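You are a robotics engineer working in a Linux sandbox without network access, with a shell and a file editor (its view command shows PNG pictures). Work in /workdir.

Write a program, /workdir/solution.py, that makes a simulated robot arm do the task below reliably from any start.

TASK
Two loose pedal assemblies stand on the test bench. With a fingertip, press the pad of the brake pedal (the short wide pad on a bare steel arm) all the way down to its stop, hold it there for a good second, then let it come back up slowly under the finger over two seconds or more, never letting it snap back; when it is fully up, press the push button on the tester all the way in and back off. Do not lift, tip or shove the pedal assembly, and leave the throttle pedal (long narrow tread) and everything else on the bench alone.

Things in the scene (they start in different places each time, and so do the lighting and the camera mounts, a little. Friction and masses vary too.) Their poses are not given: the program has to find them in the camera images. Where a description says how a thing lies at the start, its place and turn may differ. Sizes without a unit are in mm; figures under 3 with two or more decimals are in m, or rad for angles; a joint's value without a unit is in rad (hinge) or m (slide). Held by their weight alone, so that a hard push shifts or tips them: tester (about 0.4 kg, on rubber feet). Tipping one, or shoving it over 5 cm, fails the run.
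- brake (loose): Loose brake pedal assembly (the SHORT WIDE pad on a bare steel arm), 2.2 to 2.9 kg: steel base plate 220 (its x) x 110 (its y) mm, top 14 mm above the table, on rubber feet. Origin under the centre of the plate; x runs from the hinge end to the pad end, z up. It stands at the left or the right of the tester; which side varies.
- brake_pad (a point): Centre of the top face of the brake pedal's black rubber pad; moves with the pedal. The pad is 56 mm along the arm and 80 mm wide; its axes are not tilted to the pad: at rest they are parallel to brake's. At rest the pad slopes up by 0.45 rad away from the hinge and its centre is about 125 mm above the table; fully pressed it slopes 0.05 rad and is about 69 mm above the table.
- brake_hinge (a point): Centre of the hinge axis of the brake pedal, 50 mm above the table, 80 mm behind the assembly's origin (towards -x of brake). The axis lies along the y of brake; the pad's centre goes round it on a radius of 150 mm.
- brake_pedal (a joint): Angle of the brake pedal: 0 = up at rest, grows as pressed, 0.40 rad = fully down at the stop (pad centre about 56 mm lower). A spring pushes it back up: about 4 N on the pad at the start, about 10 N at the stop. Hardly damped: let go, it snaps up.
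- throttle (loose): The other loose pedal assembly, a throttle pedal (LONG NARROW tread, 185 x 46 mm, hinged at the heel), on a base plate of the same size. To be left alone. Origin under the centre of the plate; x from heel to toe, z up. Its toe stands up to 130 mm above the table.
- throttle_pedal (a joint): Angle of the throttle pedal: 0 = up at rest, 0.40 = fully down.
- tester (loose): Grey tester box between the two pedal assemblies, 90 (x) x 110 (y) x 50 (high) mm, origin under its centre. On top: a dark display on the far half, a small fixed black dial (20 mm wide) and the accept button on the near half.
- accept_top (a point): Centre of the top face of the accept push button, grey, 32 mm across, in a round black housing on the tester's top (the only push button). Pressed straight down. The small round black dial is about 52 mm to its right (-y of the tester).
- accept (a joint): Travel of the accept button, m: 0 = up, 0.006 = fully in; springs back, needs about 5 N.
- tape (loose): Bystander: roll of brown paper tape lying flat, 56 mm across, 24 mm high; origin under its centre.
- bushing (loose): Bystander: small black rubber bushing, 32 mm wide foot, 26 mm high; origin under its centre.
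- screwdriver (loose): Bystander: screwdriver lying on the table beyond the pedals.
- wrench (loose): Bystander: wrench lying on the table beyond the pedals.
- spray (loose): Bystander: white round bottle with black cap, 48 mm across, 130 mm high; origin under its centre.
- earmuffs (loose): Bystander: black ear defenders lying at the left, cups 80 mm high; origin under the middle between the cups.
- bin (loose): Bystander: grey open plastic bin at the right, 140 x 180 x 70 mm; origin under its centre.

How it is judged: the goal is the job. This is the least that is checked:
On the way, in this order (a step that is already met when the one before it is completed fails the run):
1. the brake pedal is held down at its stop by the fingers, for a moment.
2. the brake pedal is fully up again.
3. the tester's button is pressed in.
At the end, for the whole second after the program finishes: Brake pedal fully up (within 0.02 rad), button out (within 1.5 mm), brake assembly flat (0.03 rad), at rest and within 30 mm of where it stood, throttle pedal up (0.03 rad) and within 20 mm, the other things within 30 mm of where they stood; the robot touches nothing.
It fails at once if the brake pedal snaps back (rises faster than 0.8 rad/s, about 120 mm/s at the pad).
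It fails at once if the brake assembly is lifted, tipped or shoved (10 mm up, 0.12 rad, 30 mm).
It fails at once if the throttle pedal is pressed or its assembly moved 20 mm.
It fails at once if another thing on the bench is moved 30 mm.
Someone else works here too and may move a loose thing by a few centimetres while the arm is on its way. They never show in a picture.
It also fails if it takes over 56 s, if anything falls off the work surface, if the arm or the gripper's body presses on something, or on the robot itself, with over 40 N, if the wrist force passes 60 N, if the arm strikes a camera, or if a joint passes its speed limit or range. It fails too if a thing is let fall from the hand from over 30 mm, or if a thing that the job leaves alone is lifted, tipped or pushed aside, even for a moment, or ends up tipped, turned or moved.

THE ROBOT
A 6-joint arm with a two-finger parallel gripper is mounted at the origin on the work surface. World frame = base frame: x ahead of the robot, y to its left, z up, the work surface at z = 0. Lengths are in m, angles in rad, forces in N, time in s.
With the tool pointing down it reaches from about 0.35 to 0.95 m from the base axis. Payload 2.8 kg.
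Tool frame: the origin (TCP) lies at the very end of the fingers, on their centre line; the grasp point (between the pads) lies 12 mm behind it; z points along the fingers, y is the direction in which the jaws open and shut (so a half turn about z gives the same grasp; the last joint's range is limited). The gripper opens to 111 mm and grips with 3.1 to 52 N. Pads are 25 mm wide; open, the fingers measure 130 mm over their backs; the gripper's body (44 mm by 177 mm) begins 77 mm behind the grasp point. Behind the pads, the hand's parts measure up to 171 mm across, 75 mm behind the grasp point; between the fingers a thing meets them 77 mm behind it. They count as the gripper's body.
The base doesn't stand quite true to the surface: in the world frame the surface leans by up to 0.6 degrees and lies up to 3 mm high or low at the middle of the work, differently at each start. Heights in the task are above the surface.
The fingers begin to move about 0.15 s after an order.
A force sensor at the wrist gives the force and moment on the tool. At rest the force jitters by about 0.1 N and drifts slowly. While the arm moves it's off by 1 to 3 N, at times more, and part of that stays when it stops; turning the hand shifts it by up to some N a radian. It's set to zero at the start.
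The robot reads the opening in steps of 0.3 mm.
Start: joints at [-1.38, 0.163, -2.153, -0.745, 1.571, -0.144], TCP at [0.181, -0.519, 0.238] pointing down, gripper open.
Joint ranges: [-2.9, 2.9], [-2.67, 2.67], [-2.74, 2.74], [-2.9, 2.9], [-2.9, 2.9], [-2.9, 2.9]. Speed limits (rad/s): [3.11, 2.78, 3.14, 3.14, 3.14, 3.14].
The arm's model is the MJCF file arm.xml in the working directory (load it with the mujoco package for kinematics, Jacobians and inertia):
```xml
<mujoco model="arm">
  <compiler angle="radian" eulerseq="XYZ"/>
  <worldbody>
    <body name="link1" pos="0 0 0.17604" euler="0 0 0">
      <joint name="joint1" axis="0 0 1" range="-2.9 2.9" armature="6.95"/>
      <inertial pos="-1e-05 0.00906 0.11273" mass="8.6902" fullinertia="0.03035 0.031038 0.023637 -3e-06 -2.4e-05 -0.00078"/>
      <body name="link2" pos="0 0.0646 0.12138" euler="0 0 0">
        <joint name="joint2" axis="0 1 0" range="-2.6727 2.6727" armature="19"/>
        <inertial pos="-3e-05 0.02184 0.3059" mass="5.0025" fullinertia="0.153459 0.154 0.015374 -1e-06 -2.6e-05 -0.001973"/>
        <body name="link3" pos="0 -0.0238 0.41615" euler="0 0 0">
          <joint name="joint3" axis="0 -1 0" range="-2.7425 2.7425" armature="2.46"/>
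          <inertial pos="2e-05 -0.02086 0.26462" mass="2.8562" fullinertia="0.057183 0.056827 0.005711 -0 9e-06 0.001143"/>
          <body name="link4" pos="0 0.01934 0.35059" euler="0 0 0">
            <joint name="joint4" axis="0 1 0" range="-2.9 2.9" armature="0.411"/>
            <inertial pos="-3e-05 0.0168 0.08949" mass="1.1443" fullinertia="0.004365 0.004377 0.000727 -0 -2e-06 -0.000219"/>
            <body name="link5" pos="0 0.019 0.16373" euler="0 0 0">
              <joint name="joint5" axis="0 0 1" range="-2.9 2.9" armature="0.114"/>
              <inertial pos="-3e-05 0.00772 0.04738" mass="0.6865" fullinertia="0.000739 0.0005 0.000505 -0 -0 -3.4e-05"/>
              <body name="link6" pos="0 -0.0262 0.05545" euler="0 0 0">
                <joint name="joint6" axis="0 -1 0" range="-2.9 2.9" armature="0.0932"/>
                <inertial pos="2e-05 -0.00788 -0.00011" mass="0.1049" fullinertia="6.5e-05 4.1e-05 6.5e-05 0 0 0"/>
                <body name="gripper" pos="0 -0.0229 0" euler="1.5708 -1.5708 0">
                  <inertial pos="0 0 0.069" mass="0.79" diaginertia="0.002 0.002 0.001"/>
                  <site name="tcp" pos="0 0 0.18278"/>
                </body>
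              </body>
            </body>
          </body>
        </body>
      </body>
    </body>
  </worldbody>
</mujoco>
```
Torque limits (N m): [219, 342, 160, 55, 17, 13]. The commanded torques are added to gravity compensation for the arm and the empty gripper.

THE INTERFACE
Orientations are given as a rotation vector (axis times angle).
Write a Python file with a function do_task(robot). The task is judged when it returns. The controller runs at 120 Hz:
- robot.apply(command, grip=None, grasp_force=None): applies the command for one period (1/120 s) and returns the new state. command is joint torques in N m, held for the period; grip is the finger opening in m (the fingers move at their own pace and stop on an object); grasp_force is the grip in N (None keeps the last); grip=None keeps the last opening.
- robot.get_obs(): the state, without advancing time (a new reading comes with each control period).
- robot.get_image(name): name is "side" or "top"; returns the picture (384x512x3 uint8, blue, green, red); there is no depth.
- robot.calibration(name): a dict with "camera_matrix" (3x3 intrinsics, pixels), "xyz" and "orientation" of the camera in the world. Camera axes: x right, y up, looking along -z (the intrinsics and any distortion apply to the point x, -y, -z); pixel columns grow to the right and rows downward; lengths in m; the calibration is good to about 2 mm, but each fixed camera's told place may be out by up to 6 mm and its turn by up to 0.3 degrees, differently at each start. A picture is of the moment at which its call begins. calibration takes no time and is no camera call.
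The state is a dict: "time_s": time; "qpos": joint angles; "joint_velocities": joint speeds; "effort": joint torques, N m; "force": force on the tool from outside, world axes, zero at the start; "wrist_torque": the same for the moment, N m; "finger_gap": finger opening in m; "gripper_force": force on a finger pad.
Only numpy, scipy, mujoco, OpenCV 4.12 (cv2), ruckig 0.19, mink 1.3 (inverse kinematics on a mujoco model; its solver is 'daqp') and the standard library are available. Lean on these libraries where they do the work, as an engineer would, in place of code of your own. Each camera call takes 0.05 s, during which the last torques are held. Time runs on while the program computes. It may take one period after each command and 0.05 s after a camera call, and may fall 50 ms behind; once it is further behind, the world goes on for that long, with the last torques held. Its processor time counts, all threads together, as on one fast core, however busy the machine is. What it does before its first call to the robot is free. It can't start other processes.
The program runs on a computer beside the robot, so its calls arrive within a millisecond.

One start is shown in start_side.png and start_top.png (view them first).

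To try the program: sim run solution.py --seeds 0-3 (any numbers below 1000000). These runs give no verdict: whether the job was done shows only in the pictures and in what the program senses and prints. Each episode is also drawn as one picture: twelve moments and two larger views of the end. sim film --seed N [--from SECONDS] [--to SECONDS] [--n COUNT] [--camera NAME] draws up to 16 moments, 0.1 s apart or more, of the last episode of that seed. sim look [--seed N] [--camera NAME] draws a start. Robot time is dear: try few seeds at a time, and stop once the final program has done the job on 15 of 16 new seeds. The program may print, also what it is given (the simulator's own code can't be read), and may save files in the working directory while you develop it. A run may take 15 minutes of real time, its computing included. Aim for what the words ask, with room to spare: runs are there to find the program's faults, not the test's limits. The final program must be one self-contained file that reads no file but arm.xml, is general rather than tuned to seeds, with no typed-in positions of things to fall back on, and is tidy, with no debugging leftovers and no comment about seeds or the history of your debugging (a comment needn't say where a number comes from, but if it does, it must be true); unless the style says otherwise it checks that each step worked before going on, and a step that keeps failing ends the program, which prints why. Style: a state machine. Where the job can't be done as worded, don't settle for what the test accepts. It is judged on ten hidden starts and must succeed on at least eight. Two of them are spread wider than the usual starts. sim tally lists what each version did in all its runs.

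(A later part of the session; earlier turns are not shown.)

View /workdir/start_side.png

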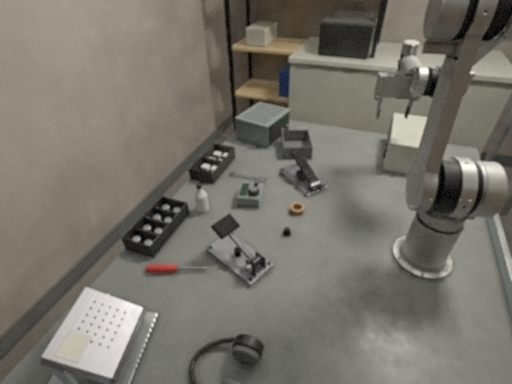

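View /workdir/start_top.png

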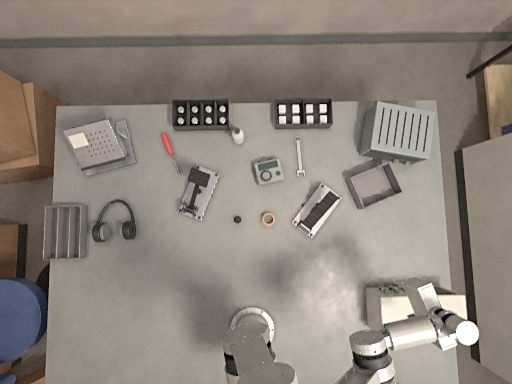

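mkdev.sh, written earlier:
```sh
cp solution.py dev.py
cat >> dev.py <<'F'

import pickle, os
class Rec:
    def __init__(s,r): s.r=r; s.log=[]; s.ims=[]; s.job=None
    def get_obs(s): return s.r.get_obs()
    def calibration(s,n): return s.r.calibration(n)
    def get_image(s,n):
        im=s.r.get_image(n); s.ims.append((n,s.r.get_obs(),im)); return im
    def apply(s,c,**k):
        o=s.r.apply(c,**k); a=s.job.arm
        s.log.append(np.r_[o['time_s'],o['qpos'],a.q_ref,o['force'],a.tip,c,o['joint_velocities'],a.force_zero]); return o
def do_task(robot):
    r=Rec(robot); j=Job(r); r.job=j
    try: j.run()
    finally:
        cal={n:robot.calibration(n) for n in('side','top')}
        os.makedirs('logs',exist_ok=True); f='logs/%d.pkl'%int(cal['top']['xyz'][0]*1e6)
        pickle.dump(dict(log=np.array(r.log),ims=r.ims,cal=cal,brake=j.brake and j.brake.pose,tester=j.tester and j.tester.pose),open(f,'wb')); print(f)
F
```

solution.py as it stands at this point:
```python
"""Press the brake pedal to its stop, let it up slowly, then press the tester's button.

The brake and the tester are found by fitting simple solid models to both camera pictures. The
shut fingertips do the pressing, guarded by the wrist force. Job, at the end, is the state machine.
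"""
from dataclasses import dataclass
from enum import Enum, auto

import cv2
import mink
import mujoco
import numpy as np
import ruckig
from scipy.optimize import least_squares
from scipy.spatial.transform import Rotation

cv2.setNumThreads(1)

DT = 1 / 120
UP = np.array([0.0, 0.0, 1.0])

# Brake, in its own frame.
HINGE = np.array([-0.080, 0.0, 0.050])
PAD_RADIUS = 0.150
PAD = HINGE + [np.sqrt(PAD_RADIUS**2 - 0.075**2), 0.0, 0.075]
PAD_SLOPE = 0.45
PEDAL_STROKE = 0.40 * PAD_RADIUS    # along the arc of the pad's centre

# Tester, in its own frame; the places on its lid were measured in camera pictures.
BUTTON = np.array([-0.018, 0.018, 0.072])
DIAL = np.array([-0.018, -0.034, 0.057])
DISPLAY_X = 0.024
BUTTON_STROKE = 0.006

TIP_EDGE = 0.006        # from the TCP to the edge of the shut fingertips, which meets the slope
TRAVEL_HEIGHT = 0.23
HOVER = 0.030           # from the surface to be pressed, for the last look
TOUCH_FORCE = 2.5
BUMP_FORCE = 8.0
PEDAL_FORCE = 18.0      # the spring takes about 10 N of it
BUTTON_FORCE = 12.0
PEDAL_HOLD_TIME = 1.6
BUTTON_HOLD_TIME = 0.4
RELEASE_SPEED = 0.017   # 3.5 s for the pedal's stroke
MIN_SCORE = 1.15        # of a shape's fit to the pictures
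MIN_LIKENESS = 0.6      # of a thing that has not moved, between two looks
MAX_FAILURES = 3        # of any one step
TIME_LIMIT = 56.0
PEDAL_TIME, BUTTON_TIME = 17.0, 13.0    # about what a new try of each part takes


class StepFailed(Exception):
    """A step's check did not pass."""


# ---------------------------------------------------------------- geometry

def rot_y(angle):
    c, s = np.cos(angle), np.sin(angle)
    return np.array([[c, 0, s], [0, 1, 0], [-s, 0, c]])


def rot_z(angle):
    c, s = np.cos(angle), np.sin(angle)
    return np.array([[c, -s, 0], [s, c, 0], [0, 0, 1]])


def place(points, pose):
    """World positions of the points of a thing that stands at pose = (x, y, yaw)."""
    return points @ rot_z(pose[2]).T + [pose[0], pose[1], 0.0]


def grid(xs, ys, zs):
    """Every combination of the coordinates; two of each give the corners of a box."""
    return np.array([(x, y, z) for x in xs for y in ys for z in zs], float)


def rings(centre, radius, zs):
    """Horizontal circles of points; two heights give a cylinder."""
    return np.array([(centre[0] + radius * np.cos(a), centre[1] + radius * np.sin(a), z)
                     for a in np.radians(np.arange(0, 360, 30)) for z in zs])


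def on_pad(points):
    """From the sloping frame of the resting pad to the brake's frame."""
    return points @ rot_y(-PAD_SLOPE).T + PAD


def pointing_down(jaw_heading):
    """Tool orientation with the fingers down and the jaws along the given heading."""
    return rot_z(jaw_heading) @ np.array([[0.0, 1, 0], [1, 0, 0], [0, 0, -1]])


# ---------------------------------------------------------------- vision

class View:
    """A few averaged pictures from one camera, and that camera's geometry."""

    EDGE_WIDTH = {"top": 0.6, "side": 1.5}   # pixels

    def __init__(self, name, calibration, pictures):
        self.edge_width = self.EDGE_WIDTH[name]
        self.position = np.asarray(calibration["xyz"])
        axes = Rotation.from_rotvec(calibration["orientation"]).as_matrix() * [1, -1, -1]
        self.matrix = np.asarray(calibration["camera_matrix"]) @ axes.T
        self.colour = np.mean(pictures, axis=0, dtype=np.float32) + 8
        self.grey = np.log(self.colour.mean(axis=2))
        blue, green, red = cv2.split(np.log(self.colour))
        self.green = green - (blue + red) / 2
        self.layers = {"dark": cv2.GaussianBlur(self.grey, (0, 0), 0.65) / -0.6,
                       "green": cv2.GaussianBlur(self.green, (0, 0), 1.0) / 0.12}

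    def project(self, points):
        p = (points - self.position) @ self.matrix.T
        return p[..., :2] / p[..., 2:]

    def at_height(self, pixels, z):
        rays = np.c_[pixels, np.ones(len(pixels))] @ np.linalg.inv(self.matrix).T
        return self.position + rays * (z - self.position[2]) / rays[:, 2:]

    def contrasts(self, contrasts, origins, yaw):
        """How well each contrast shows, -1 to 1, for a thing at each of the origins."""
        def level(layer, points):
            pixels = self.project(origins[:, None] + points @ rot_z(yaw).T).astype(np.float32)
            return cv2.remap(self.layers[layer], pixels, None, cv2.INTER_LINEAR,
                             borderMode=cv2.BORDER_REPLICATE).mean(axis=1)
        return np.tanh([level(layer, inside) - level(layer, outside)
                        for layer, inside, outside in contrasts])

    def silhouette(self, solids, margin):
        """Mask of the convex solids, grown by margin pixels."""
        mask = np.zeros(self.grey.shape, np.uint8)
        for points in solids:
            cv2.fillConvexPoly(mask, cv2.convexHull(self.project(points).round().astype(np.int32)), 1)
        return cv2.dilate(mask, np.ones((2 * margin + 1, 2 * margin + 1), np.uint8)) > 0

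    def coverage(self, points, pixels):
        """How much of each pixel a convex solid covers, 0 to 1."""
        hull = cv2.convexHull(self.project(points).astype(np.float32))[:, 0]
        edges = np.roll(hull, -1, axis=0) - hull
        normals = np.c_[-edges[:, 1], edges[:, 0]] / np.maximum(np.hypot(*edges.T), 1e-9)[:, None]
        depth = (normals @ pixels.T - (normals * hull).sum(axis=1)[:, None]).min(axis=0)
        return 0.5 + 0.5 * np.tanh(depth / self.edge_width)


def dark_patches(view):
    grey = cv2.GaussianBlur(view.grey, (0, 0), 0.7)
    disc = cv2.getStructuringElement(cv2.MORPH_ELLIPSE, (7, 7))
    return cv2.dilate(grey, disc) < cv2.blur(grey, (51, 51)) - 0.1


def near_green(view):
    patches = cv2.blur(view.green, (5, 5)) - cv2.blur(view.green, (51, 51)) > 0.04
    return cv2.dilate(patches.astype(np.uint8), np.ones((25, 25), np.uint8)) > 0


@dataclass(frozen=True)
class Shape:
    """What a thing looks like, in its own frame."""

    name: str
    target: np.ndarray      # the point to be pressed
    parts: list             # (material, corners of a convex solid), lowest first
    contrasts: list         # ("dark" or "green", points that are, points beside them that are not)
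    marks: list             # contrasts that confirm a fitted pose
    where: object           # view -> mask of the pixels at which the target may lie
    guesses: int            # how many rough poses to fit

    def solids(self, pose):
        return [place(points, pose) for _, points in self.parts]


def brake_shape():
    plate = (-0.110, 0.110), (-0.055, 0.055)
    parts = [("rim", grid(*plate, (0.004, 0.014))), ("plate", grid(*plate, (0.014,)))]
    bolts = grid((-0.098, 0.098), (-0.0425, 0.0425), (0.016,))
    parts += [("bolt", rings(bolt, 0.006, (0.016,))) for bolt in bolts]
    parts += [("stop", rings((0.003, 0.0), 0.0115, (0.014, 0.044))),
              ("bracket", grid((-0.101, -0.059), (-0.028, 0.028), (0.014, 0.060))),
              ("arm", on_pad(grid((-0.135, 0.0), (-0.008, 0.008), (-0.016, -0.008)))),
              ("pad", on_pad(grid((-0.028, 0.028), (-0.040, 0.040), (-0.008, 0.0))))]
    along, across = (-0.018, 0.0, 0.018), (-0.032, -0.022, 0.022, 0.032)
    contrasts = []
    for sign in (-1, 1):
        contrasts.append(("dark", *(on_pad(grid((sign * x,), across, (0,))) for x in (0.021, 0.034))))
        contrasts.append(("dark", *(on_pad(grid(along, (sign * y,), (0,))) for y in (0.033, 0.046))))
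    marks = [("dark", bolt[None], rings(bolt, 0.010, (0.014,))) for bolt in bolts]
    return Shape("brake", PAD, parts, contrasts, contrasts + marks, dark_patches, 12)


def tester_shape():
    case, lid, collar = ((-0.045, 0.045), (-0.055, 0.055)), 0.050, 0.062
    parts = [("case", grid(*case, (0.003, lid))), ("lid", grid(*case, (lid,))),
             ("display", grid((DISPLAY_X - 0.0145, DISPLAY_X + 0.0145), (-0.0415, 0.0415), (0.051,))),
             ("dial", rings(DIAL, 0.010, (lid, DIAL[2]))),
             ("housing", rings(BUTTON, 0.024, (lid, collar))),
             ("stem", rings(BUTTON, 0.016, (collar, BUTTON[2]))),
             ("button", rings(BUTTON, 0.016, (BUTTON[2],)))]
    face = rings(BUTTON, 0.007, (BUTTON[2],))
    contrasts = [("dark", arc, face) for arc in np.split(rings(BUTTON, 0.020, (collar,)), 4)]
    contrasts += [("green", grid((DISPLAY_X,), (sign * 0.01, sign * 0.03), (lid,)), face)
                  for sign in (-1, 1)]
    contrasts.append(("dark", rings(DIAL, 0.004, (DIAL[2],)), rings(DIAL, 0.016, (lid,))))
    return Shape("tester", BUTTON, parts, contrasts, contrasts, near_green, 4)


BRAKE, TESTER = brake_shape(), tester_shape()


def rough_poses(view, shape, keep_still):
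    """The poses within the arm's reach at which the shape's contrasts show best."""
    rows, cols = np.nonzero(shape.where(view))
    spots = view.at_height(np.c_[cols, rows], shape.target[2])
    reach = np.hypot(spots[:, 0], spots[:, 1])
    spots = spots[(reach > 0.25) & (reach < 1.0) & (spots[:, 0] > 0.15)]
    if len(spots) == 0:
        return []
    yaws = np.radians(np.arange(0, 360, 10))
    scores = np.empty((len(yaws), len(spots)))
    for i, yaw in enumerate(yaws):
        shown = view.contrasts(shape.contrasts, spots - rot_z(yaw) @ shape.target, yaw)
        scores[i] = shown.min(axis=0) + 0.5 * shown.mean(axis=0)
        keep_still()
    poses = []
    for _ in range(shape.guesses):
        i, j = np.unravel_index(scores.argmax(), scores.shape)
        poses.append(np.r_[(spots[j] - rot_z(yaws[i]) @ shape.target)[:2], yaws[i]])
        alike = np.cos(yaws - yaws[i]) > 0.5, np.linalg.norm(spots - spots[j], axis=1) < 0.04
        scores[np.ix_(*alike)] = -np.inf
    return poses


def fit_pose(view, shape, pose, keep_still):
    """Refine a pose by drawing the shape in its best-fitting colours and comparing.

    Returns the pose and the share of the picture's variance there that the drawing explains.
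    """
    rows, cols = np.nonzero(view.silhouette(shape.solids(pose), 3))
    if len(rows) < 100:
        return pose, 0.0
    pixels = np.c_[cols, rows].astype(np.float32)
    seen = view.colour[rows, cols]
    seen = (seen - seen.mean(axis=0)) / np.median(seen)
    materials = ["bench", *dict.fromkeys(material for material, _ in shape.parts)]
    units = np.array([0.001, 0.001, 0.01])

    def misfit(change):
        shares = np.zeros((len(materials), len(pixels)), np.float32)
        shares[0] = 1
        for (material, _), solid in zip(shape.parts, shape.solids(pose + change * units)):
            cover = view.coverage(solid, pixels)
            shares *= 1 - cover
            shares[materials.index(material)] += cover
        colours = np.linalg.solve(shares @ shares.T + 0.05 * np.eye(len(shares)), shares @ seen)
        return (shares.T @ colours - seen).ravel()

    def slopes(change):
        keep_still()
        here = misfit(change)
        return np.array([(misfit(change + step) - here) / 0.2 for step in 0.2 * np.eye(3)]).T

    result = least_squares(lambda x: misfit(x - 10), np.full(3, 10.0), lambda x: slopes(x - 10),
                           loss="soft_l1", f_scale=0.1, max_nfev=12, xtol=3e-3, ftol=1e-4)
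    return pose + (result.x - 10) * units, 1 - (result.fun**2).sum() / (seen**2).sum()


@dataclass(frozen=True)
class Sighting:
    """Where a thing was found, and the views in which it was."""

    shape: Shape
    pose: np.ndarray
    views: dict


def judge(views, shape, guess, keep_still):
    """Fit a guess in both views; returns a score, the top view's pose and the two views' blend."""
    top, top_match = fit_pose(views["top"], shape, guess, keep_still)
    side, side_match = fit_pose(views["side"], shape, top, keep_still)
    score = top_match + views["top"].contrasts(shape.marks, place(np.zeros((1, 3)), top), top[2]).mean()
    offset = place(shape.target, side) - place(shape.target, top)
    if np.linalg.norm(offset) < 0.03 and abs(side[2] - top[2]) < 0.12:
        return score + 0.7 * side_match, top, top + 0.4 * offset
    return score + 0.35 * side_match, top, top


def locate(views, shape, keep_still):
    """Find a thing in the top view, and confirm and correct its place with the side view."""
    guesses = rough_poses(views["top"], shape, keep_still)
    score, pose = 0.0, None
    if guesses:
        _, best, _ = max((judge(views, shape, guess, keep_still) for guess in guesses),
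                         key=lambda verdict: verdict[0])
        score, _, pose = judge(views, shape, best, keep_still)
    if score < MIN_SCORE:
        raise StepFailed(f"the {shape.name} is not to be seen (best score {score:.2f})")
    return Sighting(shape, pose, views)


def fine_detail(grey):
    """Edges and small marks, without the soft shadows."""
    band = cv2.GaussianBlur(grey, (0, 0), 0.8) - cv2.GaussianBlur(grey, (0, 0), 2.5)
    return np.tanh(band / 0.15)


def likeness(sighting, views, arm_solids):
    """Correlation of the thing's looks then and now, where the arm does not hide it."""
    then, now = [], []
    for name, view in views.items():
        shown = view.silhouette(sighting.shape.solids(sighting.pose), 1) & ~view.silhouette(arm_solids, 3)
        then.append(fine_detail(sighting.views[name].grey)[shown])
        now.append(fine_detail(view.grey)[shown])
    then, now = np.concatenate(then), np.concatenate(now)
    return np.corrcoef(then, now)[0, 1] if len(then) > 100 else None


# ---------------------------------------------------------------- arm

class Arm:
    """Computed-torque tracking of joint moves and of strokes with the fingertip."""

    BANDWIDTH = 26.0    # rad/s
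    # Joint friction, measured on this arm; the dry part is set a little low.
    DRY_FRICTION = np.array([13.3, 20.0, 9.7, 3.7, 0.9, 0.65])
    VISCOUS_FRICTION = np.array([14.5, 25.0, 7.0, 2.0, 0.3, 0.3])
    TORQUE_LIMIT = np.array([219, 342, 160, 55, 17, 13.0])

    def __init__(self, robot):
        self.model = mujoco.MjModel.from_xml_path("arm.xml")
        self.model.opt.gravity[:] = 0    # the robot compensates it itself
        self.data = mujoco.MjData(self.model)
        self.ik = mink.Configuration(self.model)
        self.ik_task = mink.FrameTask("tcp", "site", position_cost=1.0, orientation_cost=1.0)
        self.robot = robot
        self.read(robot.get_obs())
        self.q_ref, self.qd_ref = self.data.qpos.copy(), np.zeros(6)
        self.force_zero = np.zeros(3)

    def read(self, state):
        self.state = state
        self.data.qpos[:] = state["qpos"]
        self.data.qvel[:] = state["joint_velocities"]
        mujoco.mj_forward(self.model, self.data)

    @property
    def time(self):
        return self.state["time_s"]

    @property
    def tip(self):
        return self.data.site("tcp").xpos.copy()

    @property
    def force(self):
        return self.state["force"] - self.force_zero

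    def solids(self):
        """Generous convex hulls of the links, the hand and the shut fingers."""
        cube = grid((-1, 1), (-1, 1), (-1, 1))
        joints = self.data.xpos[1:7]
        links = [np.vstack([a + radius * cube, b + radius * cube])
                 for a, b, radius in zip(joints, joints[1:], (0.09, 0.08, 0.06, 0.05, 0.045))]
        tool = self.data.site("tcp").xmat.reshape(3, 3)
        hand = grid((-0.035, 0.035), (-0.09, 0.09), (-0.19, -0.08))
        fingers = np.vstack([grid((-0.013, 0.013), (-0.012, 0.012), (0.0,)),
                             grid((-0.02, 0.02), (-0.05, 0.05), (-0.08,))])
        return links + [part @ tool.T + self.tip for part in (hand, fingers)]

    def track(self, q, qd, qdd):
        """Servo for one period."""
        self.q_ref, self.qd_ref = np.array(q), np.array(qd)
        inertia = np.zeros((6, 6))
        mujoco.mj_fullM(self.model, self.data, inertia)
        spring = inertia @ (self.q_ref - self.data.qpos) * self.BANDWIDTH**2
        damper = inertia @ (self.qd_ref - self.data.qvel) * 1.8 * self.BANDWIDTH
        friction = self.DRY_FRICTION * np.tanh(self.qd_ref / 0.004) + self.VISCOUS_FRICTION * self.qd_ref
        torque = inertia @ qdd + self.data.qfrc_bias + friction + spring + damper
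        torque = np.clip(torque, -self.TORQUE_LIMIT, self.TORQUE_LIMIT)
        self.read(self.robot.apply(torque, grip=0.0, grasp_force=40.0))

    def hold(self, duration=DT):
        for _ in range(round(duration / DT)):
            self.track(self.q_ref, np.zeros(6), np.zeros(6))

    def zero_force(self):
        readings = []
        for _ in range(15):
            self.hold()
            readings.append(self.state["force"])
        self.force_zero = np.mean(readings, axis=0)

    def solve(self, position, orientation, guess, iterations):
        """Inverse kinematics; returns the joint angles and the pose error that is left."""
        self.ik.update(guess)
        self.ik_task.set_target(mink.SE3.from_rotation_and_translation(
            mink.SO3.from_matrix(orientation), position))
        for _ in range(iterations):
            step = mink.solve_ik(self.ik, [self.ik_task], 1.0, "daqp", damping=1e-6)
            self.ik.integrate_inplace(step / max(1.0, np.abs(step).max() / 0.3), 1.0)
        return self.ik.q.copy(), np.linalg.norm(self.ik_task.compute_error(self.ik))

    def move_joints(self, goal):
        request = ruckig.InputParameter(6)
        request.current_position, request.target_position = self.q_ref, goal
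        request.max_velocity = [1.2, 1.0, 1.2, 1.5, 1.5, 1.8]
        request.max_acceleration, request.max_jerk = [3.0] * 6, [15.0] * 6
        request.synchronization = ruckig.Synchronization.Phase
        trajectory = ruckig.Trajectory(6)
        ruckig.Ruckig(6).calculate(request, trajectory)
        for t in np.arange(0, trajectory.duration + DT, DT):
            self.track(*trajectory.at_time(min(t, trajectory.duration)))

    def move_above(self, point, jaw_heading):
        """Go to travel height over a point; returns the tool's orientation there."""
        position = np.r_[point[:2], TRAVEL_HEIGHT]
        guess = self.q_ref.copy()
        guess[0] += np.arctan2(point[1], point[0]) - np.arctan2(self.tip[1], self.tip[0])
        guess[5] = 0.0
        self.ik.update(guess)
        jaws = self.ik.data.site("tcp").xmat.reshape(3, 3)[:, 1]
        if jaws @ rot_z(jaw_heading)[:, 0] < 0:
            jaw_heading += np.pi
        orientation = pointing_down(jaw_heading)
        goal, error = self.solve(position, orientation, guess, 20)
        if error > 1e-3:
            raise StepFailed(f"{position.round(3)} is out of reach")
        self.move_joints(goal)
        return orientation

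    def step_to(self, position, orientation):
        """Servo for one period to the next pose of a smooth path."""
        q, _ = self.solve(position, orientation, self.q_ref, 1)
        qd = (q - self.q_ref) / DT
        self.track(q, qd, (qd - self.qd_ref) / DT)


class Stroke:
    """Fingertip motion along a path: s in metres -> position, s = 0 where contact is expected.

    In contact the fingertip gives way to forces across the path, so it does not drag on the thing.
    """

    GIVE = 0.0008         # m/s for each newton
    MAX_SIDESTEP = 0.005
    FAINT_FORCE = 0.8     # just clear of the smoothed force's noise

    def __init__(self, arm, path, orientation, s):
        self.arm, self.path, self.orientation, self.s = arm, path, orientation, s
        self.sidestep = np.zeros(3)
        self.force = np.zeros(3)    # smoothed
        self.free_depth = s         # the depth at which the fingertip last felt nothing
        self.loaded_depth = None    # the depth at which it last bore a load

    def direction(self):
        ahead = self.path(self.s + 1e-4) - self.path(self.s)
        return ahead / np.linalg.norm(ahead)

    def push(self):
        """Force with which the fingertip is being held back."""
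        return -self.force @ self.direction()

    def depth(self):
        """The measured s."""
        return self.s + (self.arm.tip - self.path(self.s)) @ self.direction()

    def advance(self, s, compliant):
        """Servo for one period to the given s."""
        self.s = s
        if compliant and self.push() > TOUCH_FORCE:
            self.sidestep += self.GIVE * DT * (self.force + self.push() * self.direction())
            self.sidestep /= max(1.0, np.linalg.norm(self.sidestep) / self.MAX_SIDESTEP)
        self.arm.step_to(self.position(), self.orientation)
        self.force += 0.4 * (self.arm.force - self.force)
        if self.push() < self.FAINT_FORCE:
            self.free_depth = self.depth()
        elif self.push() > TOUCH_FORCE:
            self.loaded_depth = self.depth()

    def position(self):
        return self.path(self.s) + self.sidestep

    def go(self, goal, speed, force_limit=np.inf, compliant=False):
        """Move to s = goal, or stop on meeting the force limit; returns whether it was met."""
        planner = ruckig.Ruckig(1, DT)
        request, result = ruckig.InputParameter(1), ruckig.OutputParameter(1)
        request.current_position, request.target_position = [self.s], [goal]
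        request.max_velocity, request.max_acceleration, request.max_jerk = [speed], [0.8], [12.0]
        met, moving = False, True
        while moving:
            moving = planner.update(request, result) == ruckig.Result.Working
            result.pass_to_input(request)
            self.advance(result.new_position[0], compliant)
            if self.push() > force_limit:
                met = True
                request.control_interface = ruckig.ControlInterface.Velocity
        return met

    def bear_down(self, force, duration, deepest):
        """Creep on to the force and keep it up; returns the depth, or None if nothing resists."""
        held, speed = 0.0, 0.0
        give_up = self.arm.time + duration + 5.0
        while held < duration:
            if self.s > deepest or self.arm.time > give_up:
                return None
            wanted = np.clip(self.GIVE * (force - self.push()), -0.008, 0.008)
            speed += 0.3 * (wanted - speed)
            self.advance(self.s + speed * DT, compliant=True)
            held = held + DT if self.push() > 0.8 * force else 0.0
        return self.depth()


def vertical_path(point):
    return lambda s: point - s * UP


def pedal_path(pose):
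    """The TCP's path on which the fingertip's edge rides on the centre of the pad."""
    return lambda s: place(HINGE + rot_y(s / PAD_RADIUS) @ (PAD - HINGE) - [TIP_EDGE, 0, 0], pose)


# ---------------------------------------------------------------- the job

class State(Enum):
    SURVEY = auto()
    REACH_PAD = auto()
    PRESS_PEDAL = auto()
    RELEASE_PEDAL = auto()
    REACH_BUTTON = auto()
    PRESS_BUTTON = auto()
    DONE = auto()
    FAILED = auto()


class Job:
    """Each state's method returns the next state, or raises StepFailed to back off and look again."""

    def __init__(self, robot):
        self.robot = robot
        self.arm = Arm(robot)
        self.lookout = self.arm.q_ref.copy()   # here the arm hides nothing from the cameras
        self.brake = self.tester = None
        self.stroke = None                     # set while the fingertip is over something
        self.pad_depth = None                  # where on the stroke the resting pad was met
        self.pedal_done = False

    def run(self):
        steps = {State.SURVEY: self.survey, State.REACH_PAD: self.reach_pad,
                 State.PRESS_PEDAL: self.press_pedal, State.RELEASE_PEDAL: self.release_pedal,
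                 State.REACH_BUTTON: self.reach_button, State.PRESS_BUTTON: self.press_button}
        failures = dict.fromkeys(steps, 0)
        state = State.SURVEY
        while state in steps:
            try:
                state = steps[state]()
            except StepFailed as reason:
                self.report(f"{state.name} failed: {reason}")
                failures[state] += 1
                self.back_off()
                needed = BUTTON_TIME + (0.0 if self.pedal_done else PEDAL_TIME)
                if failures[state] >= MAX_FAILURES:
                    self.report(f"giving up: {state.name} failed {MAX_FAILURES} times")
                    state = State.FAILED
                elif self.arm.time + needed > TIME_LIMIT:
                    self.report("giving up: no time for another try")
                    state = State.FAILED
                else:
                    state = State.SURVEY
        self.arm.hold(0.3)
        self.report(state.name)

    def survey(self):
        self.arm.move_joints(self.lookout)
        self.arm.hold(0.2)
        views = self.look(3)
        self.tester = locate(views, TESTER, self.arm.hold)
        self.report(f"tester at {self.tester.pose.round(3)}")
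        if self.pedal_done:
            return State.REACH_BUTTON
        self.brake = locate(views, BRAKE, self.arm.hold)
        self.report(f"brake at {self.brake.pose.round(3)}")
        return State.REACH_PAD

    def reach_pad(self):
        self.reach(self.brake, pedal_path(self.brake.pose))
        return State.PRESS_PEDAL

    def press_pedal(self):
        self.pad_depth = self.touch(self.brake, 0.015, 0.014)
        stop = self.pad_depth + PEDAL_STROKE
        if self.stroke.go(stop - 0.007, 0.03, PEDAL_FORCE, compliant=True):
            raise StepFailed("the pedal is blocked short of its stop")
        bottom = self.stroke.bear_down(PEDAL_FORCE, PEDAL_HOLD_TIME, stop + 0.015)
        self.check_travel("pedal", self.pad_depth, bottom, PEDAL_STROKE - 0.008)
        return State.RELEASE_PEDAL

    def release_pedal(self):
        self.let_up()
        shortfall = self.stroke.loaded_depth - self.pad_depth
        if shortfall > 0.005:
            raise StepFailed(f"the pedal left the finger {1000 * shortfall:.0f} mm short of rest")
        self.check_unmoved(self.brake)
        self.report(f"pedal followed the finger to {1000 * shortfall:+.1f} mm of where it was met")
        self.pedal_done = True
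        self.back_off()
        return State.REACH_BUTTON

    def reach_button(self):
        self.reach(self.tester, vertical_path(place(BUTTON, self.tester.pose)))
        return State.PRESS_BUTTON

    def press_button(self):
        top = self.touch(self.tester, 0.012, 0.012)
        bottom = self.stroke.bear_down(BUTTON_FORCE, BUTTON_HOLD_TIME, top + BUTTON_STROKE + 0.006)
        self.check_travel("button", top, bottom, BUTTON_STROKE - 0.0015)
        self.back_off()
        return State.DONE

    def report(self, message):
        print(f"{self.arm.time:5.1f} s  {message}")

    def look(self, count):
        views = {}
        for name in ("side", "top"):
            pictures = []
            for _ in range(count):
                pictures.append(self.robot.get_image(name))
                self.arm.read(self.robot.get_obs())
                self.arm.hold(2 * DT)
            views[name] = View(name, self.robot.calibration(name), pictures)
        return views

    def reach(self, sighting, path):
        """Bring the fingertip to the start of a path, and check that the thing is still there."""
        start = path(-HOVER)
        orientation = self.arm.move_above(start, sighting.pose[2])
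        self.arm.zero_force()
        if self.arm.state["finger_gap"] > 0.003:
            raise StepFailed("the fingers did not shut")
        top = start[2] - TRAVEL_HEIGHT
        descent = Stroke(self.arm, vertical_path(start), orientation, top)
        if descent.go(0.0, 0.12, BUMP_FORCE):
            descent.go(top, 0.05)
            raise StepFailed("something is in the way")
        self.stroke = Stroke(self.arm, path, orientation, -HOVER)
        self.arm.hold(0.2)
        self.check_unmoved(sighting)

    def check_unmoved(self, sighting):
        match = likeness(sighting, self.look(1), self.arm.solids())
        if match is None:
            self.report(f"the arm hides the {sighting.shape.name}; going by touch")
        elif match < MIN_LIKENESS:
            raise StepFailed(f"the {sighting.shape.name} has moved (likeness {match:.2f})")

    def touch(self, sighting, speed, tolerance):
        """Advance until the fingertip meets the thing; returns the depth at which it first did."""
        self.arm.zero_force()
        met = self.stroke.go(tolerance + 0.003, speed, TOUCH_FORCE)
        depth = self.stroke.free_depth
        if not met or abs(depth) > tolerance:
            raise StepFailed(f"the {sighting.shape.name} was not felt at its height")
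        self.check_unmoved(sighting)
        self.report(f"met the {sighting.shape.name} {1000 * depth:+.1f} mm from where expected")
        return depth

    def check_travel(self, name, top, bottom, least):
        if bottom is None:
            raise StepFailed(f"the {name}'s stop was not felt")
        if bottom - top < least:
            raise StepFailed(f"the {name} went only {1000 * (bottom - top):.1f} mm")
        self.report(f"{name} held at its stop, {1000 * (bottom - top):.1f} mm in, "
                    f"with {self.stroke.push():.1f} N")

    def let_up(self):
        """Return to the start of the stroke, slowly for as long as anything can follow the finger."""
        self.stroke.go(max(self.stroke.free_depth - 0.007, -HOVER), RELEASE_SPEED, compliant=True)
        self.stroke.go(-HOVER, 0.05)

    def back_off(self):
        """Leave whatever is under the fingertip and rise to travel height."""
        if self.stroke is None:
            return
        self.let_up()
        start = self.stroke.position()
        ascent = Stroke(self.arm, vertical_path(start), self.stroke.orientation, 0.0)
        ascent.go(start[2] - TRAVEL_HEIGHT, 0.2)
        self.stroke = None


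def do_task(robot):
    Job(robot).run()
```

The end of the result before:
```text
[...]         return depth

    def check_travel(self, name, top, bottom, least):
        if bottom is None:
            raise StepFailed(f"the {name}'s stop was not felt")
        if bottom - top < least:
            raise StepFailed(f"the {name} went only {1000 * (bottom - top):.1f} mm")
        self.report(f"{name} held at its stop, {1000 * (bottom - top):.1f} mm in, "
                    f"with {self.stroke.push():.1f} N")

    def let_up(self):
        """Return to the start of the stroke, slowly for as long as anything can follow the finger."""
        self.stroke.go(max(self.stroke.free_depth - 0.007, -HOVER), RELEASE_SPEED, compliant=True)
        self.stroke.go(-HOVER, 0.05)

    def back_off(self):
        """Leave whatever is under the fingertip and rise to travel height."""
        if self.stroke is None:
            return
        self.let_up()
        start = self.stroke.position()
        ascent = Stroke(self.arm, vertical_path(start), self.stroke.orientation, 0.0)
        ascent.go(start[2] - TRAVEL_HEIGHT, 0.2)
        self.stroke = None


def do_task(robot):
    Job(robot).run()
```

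```bash
cd /workdir; python - <<'E'
s=open('solution.py').read()
def rep(a,b):
    global s
    assert s.count(a)==1,a
    s=s.replace(a,b)
rep("# from the TCP to the edge of the shut fingertips, which meets the slope","# roughly, from the TCP to the fingertip's edge, which meets the sloping pad")
rep('''    result = least_squares(lambda x: misfit(x - 10), np.full(3, 10.0), lambda x: slopes(x - 10),
''','''    # least_squares sizes its first step and its tolerance by the start vector, hence the offset.
    start = np.full(3, 10.0)
    result = least_squares(lambda x: misfit(x - start), start, lambda x: slopes(x - start),
''')
rep("(result.x - 10)","(result.x - start)")
rep('''        shown = view.silhouette(sighting.shape.solids(sighting.pose), 1) & ~view.silhouette(arm_solids, 3)
''','''        shown = view.silhouette(sighting.shape.solids(sighting.pose), 1)
        shown &= ~view.silhouette(arm_solids, 3)
''')
rep('''        friction = self.DRY_FRICTION * np.tanh(self.qd_ref / 0.004) + self.VISCOUS_FRICTION * self.qd_ref
''','''        friction = (self.DRY_FRICTION * np.tanh(self.qd_ref / 0.004)
                    + self.VISCOUS_FRICTION * self.qd_ref)
''')
rep('''def dark_patches(view):
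''','''def dark_patches(view):
    """Pixels in the middle of a dark area, as on the brake's pad."""
''')
rep('''def near_green(view):
''','''def near_green(view):
    """Pixels near a green area, as around the tester's display."""
''')
rep('''def rough_poses(view, shape, keep_still):
    """The poses within the arm's reach at which the shape's contrasts show best."""''','''def rough_poses(view, shape, keep_still):
    """The poses within the arm's reach at which the shape's contrasts show best.

    Here and below, keep_still is called now and then to servo the arm during the computing.
    """''')
open('solution.py','w').write(s)
import pickle,glob,numpy as np
for f in sorted(glob.glob('logs/*')):
    L=pickle.load(open(f,'rb'))['log']; t=L[:,0]; z=L[:,18]; F=L[:,13:16]-L[:,31:34]
    hold=np.nonzero((F[:,2]>13)&(t<t[-1]-8))[0]; i=hold[-1]; j=i+np.argmax(F[i:,2]<1.5)
    v=np.linalg.norm(L[i+2:j,16:19]-L[i:j-2,16:19],axis=1)*60
    print(f,'hold %.2fs z-range %.2fmm | release %.2fs rise %.1fmm vmax %.0fmm/s minF %.1f | side %.1f'%(t[i]-t[hold[0]],1000*np.ptp(z[hold]),t[j]-t[i],1000*(z[j]-z[i]),1000*v.max(),F[i:j-4,2].min(),np.hypot(*F[hold[0]-300:j,:2].T).max()))
E
sim run solution.py --seeds 1000-1007 | grep -v drawn
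```

```text
logs/451411.pkl hold 1.67s z-range 0.23mm | release 3.65s rise 56.6mm vmax 19mm/s minF 2.9 | side 6.9
logs/462472.pkl hold 1.77s z-range 0.24mm | release 3.76s rise 58.2mm vmax 19mm/s minF 3.2 | side 7.9
logs/468881.pkl hold 1.92s z-range 0.28mm | release 3.66s rise 57.4mm vmax 20mm/s minF 3.5 | side 6.0
logs/469633.pkl hold 1.68s z-range 0.41mm | release 3.65s rise 58.4mm vmax 22mm/s minF 1.7 | side 10.2
logs/470603.pkl hold 1.74s z-range 0.25mm | release 3.74s rise 57.8mm vmax 20mm/s minF 3.4 | side 6.9
logs/470815.pkl hold 1.68s z-range 0.28mm | release 3.53s rise 54.7mm vmax 19mm/s minF 3.4 | side 6.0
logs/472382.pkl hold 1.75s z-range 0.25mm | release 3.68s rise 58.8mm vmax 21mm/s minF 3.1 | side 9.8
logs/478139.pkl hold 1.70s z-range 0.20mm | release 3.54s rise 56.1mm vmax 24mm/s minF 5.5 | side 11.2
logs/479252.pkl hold 1.74s z-range 0.30mm | release 3.82s rise 58.9mm vmax 20mm/s minF 3.3 | side 6.4
logs/496724.pkl hold 1.73s z-range 0.23mm | release 3.69s rise 57.1mm vmax 19mm/s minF 3.4 | side 7.0
logs/505834.pkl hold 1.76s z-range 0.26mm | release 3.56s rise 56.4mm vmax 20mm/s minF 3.4 | side 6.5
logs/506446.pkl hold 1.74s z-range 0.21mm | release 3.72s rise 56.9mm vmax 20mm/s minF 3.3 | side 8.8
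seed 1000: ran (32.48 s, 0.35 s of it while the program computed)
  peaks (forces smoothed over 0.04 s; joint_speed as a share of its limit): {'wrist_N': 18.03, 'joint_speed': 0.57}
  printed:
      2.0 s  tester at [ 0.656 -0.054  5.924]
      4.6 s  brake at [ 0.504 -0.288  0.265]
      9.5 s  met the brake -1.5 mm from where expected
     14.4 s  pedal held at its stop, 62.0 mm in, with 17.9 N
     19.4 s  pedal followed the finger to +0.2 mm of where it was met
     27.0 s  met the tester +1.1 mm from where expected
     28.3 s  button held at its stop, 6.2 mm in, with 12.3 N
     31.2 s  DONE
seed 1001: ran (31.6 s, 0.15 s of it while the program computed)
  peaks (forces smoothed over 0.04 s; joint_speed as a share of its limit): {'wrist_N': 18.0, 'joint_speed': 0.42}
  printed:
      1.8 s  tester at [ 0.61  -0.085  5.86 ]
      4.0 s  brake at [ 0.583 -0.334  4.557]
      9.2 s  met the brake +4.3 mm from where expected
     14.2 s  pedal held at its stop, 59.7 mm in, with 18.0 N
     19.2 s  pedal followed the finger to +0.1 mm of where it was met
     26.3 s  met the tester +1.5 mm from where expected
     27.4 s  button held at its stop, 6.1 mm in, with 11.9 N
     30.3 s  DONE
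seed 1002: ran (31.1 s, 0.36 s of it while the program computed)
  peaks (forces smoothed over 0.04 s; joint_speed as a share of its limit): {'wrist_N': 18.33, 'joint_speed': 0.5}
  printed:
      2.0 s  tester at [ 0.578 -0.019 -0.015]
      4.4 s  brake at [ 0.366 -0.32   0.459]
      8.8 s  met the brake -4.7 mm from where expected
     13.9 s  pedal held at its stop, 62.6 mm in, with 18.0 N
     18.8 s  pedal followed the finger to +0.3 mm of where it was met
     25.7 s  met the tester -1.0 mm from where expected
     27.0 s  button held at its stop, 6.1 mm in, with 10.7 N
     29.8 s  DONE
seed 1003: ran (32.67 s, 0.15 s of it while the program computed)
  peaks (forces smoothed over 0.04 s; joint_speed as a share of its limit): {'wrist_N': 18.44, 'joint_speed': 0.57}
  printed:
      1.7 s  tester at [0.693 0.097 0.57 ]
      4.1 s  brake at [0.444 0.261 0.323]
      9.8 s  met the brake -2.7 mm from where expected
     14.6 s  pedal held at its stop, 61.6 mm in, with 18.5 N
     19.5 s  pedal followed the finger to +0.1 mm of where it was met
     27.2 s  met the tester -1.0 mm from where expected
     28.5 s  button held at its stop, 6.1 mm in, with 11.1 N
     31.4 s  DONE
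seed 1004: ran (32.6 s, 0.15 s of it while the program computed)
  peaks (forces smoothed over 0.04 s; joint_speed as a share of its limit): {'wrist_N': 18.31, 'joint_speed': 0.57}
  printed:
      1.9 s  tester at [0.604 0.022 0.169]
      4.1 s  brake at [0.495 0.266 5.558]
      9.7 s  met the brake -2.9 mm from where expected
     14.8 s  pedal held at its stop, 63.1 mm in, with 18.3 N
     19.8 s  pedal followed the finger to +0.2 mm of where it was met
     27.3 s  met the tester +0.5 mm from where expected
     28.5 s  button held at its stop, 6.2 mm in, with 12.1 N
     31.3 s  DONE
seed 1005: ran (33.83 s, 0.3 s of it while the program computed)
  peaks (forces smoothed over 0.04 s; joint_speed as a share of its limit): {'wrist_N': 17.73, 'joint_speed': 0.57}
  printed:
      1.9 s  tester at [ 0.572 -0.     0.109]
      4.5 s  brake at [0.38  0.379 3.41 ]
     10.2 s  met the brake -4.1 mm from where expected
     15.5 s  pedal held at its stop, 63.1 mm in, with 17.9 N
     20.6 s  pedal followed the finger to +0.1 mm of where it was met
     28.5 s  met the tester +1.1 mm from where expected
     29.7 s  button held at its stop, 6.3 mm in, with 12.3 N
     32.5 s  DONE
seed 1006: ran (32.09 s, 0.15 s of it while the program computed)
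  peaks (forces smoothed over 0.04 s; joint_speed as a share of its limit): {'wrist_N': 18.42, 'joint_speed': 0.57}
  printed:
      1.7 s  tester at [ 0.636 -0.035  6.1  ]
      4.2 s  brake at [ 0.468 -0.066  5.097]
      9.4 s  met the brake +0.8 mm from where expected
     14.2 s  pedal held at its stop, 60.7 mm in, with 18.6 N
     19.2 s  pedal followed the finger to +0.2 mm of where it was met
     26.8 s  met the tester -1.1 mm from where expected
     28.0 s  button held at its stop, 6.1 mm in, with 11.9 N
     30.8 s  DONE
seed 1007: ran (32.83 s, 0.3 s of it while the program computed)
  peaks (forces smoothed over 0.04 s; joint_speed as a share of its limit): {'wrist_N': 18.28, 'joint_speed': 0.55}
  printed:
      1.9 s  tester at [0.701 0.009 0.121]
      4.3 s  brake at [0.402 0.139 1.762]
     10.2 s  met the brake +3.6 mm from where expected
     15.1 s  pedal held at its stop, 60.5 mm in, with 18.2 N
     20.1 s  pedal followed the finger to +0.2 mm of where it was met
     27.4 s  met the tester +0.7 mm from where expected
     28.7 s  button held at its stop, 6.1 mm in, with 12.1 N
     31.5 s  DONE
8 run
```

```bash
cd /workdir; sim run solution.py --seeds 1008-1015 | grep -v 'er at \[\|ke at \['; sim tally; sim film --seed 1005 --from 9.5 --to 22 --n 12 --camera side
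```

```text
seed 1008: ran (31.17 s, 0.25 s of it while the program computed)
  peaks (forces smoothed over 0.04 s; joint_speed as a share of its limit): {'wrist_N': 18.67, 'joint_speed': 0.55}
  printed:
      9.1 s  met the brake -0.0 mm from where expected
     14.0 s  pedal held at its stop, 60.8 mm in, with 18.4 N
     19.0 s  pedal followed the finger to +0.1 mm of where it was met
     25.9 s  met the tester -3.2 mm from where expected
     27.1 s  button held at its stop, 6.2 mm in, with 12.3 N
     29.9 s  DONE
seed 1009: ran (32.42 s, 0.25 s of it while the program computed)
  peaks (forces smoothed over 0.04 s; joint_speed as a share of its limit): {'wrist_N': 18.07, 'joint_speed': 0.57}
  printed:
      9.6 s  met the brake -2.4 mm from where expected
     14.4 s  pedal held at its stop, 61.3 mm in, with 18.4 N
     19.3 s  pedal followed the finger to +0.2 mm of where it was met
     27.1 s  met the tester -0.1 mm from where expected
     28.3 s  button held at its stop, 6.1 mm in, with 12.0 N
     31.1 s  DONE
seed 1010: ran (32.58 s, 0.15 s of it while the program computed)
  peaks (forces smoothed over 0.04 s; joint_speed as a share of its limit): {'wrist_N': 18.64, 'joint_speed': 0.57}
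  printed:
      9.2 s  met the brake -4.6 mm from where expected
     14.6 s  pedal held at its stop, 63.5 mm in, with 18.7 N
     19.6 s  pedal followed the finger to +0.1 mm of where it was met
     27.2 s  met the tester -2.8 mm from where expected
     28.5 s  button held at its stop, 6.2 mm in, with 12.4 N
     31.3 s  DONE
seed 1011: ran (32.01 s, 0.25 s of it while the program computed)
  peaks (forces smoothed over 0.04 s; joint_speed as a share of its limit): {'wrist_N': 18.23, 'joint_speed': 0.57}
  printed:
      9.2 s  met the brake -3.3 mm from where expected
     14.5 s  pedal held at its stop, 63.4 mm in, with 18.3 N
     19.5 s  pedal followed the finger to +0.2 mm of where it was met
     26.7 s  met the tester -1.7 mm from where expected
     27.9 s  button held at its stop, 6.1 mm in, with 11.9 N
     30.7 s  DONE
seed 1012: ran (32.36 s, 0.25 s of it while the program computed)
  peaks (forces smoothed over 0.04 s; joint_speed as a share of its limit): {'wrist_N': 18.52, 'joint_speed': 0.57}
  printed:
      9.9 s  met the brake -3.2 mm from where expected
     14.9 s  pedal held at its stop, 62.2 mm in, with 18.2 N
     19.9 s  pedal followed the finger to +0.2 mm of where it was met
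     27.0 s  met the tester -3.4 mm from where expected
     28.3 s  button held at its stop, 6.1 mm in, with 12.2 N
     31.1 s  DONE
seed 1013: ran (32.37 s, 0.1 s of it while the program computed)
  peaks (forces smoothed over 0.04 s; joint_speed as a share of its limit): {'wrist_N': 17.64, 'joint_speed': 0.5}
  printed:
      9.5 s  met the brake -3.7 mm from where expected
     14.8 s  pedal held at its stop, 63.2 mm in, with 17.8 N
     19.8 s  pedal followed the finger to +0.2 mm of where it was met
     27.1 s  met the tester +2.0 mm from where expected
     28.2 s  button held at its stop, 6.2 mm in, with 11.9 N
     31.1 s  DONE
seed 1014: ran (32.5 s, 0.38 s of it while the program computed)
  peaks (forces smoothed over 0.04 s; joint_speed as a share of its limit): {'wrist_N': 18.4, 'joint_speed': 0.57}
  printed:
      9.8 s  met the brake +2.0 mm from where expected
     14.3 s  pedal held at its stop, 59.2 mm in, with 18.3 N
     19.2 s  pedal followed the finger to +0.2 mm of where it was met
     27.1 s  met the tester +1.1 mm from where expected
     28.3 s  button held at its stop, 6.2 mm in, with 12.1 N
     31.2 s  DONE
seed 1015: ran (31.43 s, 0.3 s of it while the program computed)
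  peaks (forces smoothed over 0.04 s; joint_speed as a share of its limit): {'wrist_N': 17.84, 'joint_speed': 0.57}
  printed:
      9.5 s  met the brake +3.4 mm from where expected
     14.0 s  pedal held at its stop, 58.1 mm in, with 18.1 N
     18.9 s  pedal followed the finger to +0.2 mm of where it was met
     26.1 s  met the tester -2.4 mm from where expected
     27.4 s  button held at its stop, 6.1 mm in, with 12.3 N
     30.1 s  DONE
seed 1008 drawn, picture: /workdir/pics/film_82_1008.png
seed 1009 drawn, picture: /workdir/pics/film_82_1009.png
seed 1010 drawn, picture: /workdir/pics/film_82_1010.png
seed 1011 drawn, picture: /workdir/pics/film_82_1011.png
seed 1012 drawn, picture: /workdir/pics/film_82_1012.png
seed 1013 drawn, picture: /workdir/pics/film_82_1013.png
seed 1014 drawn, picture: /workdir/pics/film_82_1014.png
seed 1015 drawn, picture: /workdir/pics/film_82_1015.png
8 run
version 1, grab.py: 1 runs, on seeds 0; peak wrist force 0 N, highest fall 0 mm, largest shift of a thing to be left alone 0 mm
version 2, grab.py: 12 runs, on seeds 1-12; peak wrist force 0 N, highest fall 0 mm, largest shift of a thing to be left alone 0 mm
version 3, dev.py: 1 runs, on seeds 0; peak wrist force 18 N, highest fall 0 mm, largest shift of a thing to be left alone 0 mm
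version 4, grab.py: 40 runs, on seeds 13-52; peak wrist force 0 N, highest fall 0 mm, largest shift of a thing to be left alone 0 mm
version 5, dev.py: 3 runs, on seeds 1-3; peak wrist force 24 N, highest fall 0 mm, largest shift of a thing to be left alone 0 mm
version 6, dev.py: 2 runs, on seeds 1,4; peak wrist force 19 N, highest fall 0 mm, largest shift of a thing to be left alone 0 mm
version 7, dev.py: 6 runs, on seeds 5-10; peak wrist force 19 N, highest fall 0 mm, largest shift of a thing to be left alone 0 mm
version 8, inj.py: 1 runs, on seeds 11; peak wrist force 18 N, highest fall 0 mm, largest shift of a thing to be left alone 0 mm
version 9, solution.py as it stands: 16 runs, on seeds 1000-1015; peak wrist force 19 N, highest fall 0 mm, largest shift of a thing to be left alone 0 mm
picture: /workdir/pics/part_1_1005.png
```

View /workdir/pics/part_1_1005.png

View /workdir/pics/film_82_1013.png

```bash
cd /workdir; mkdir -p dev_files; mv t[0-9].py dev.py dev0.py inj.py vis.py grab.py mont.py plot.py mkdev.sh *.pkl m*.png plot.png hov.png data logs dev_files/; rm -rf __pycache__; ls; grep -n -i "seed\|open(\|LIKE\"" solution.py
```

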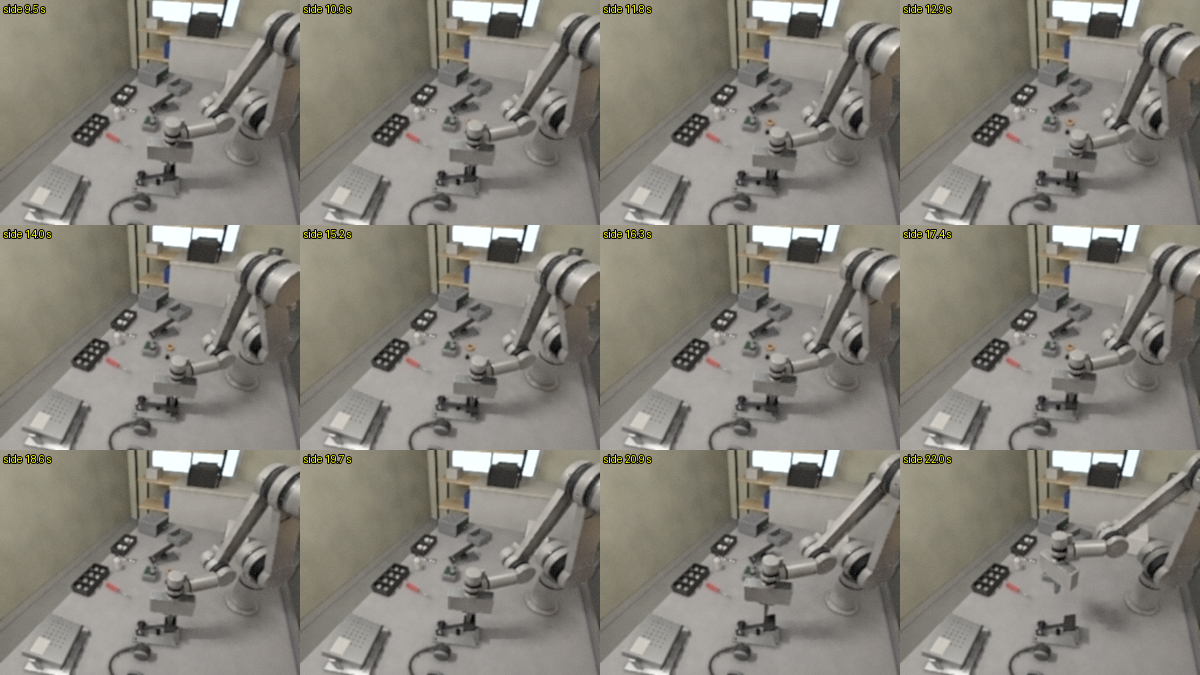

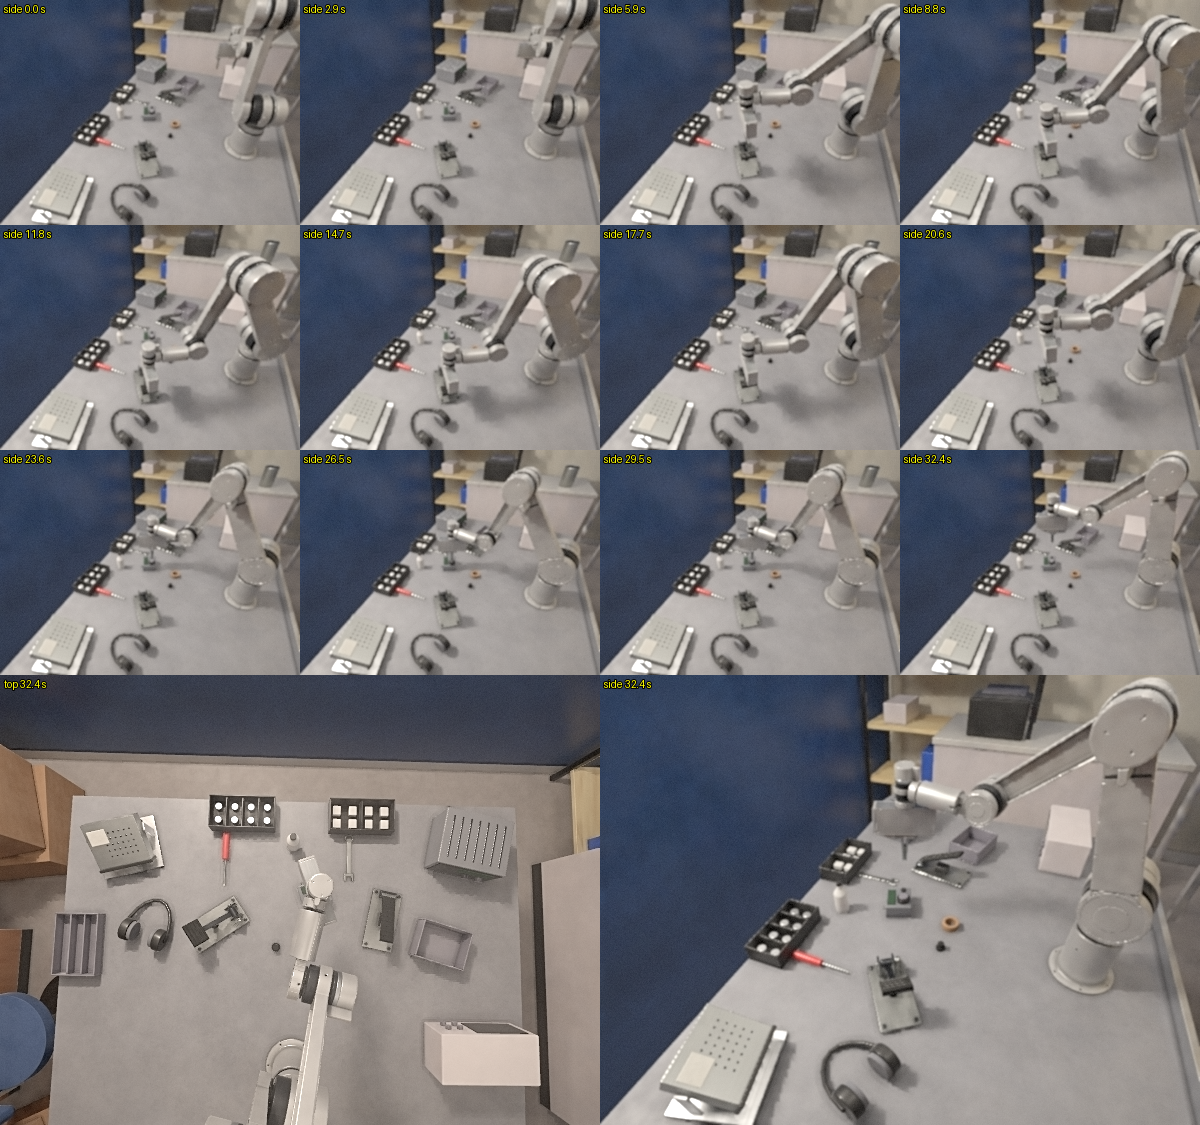

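```text
arm.xml
dev_files
pics
solution.py
start_side.png
start_top.png
```

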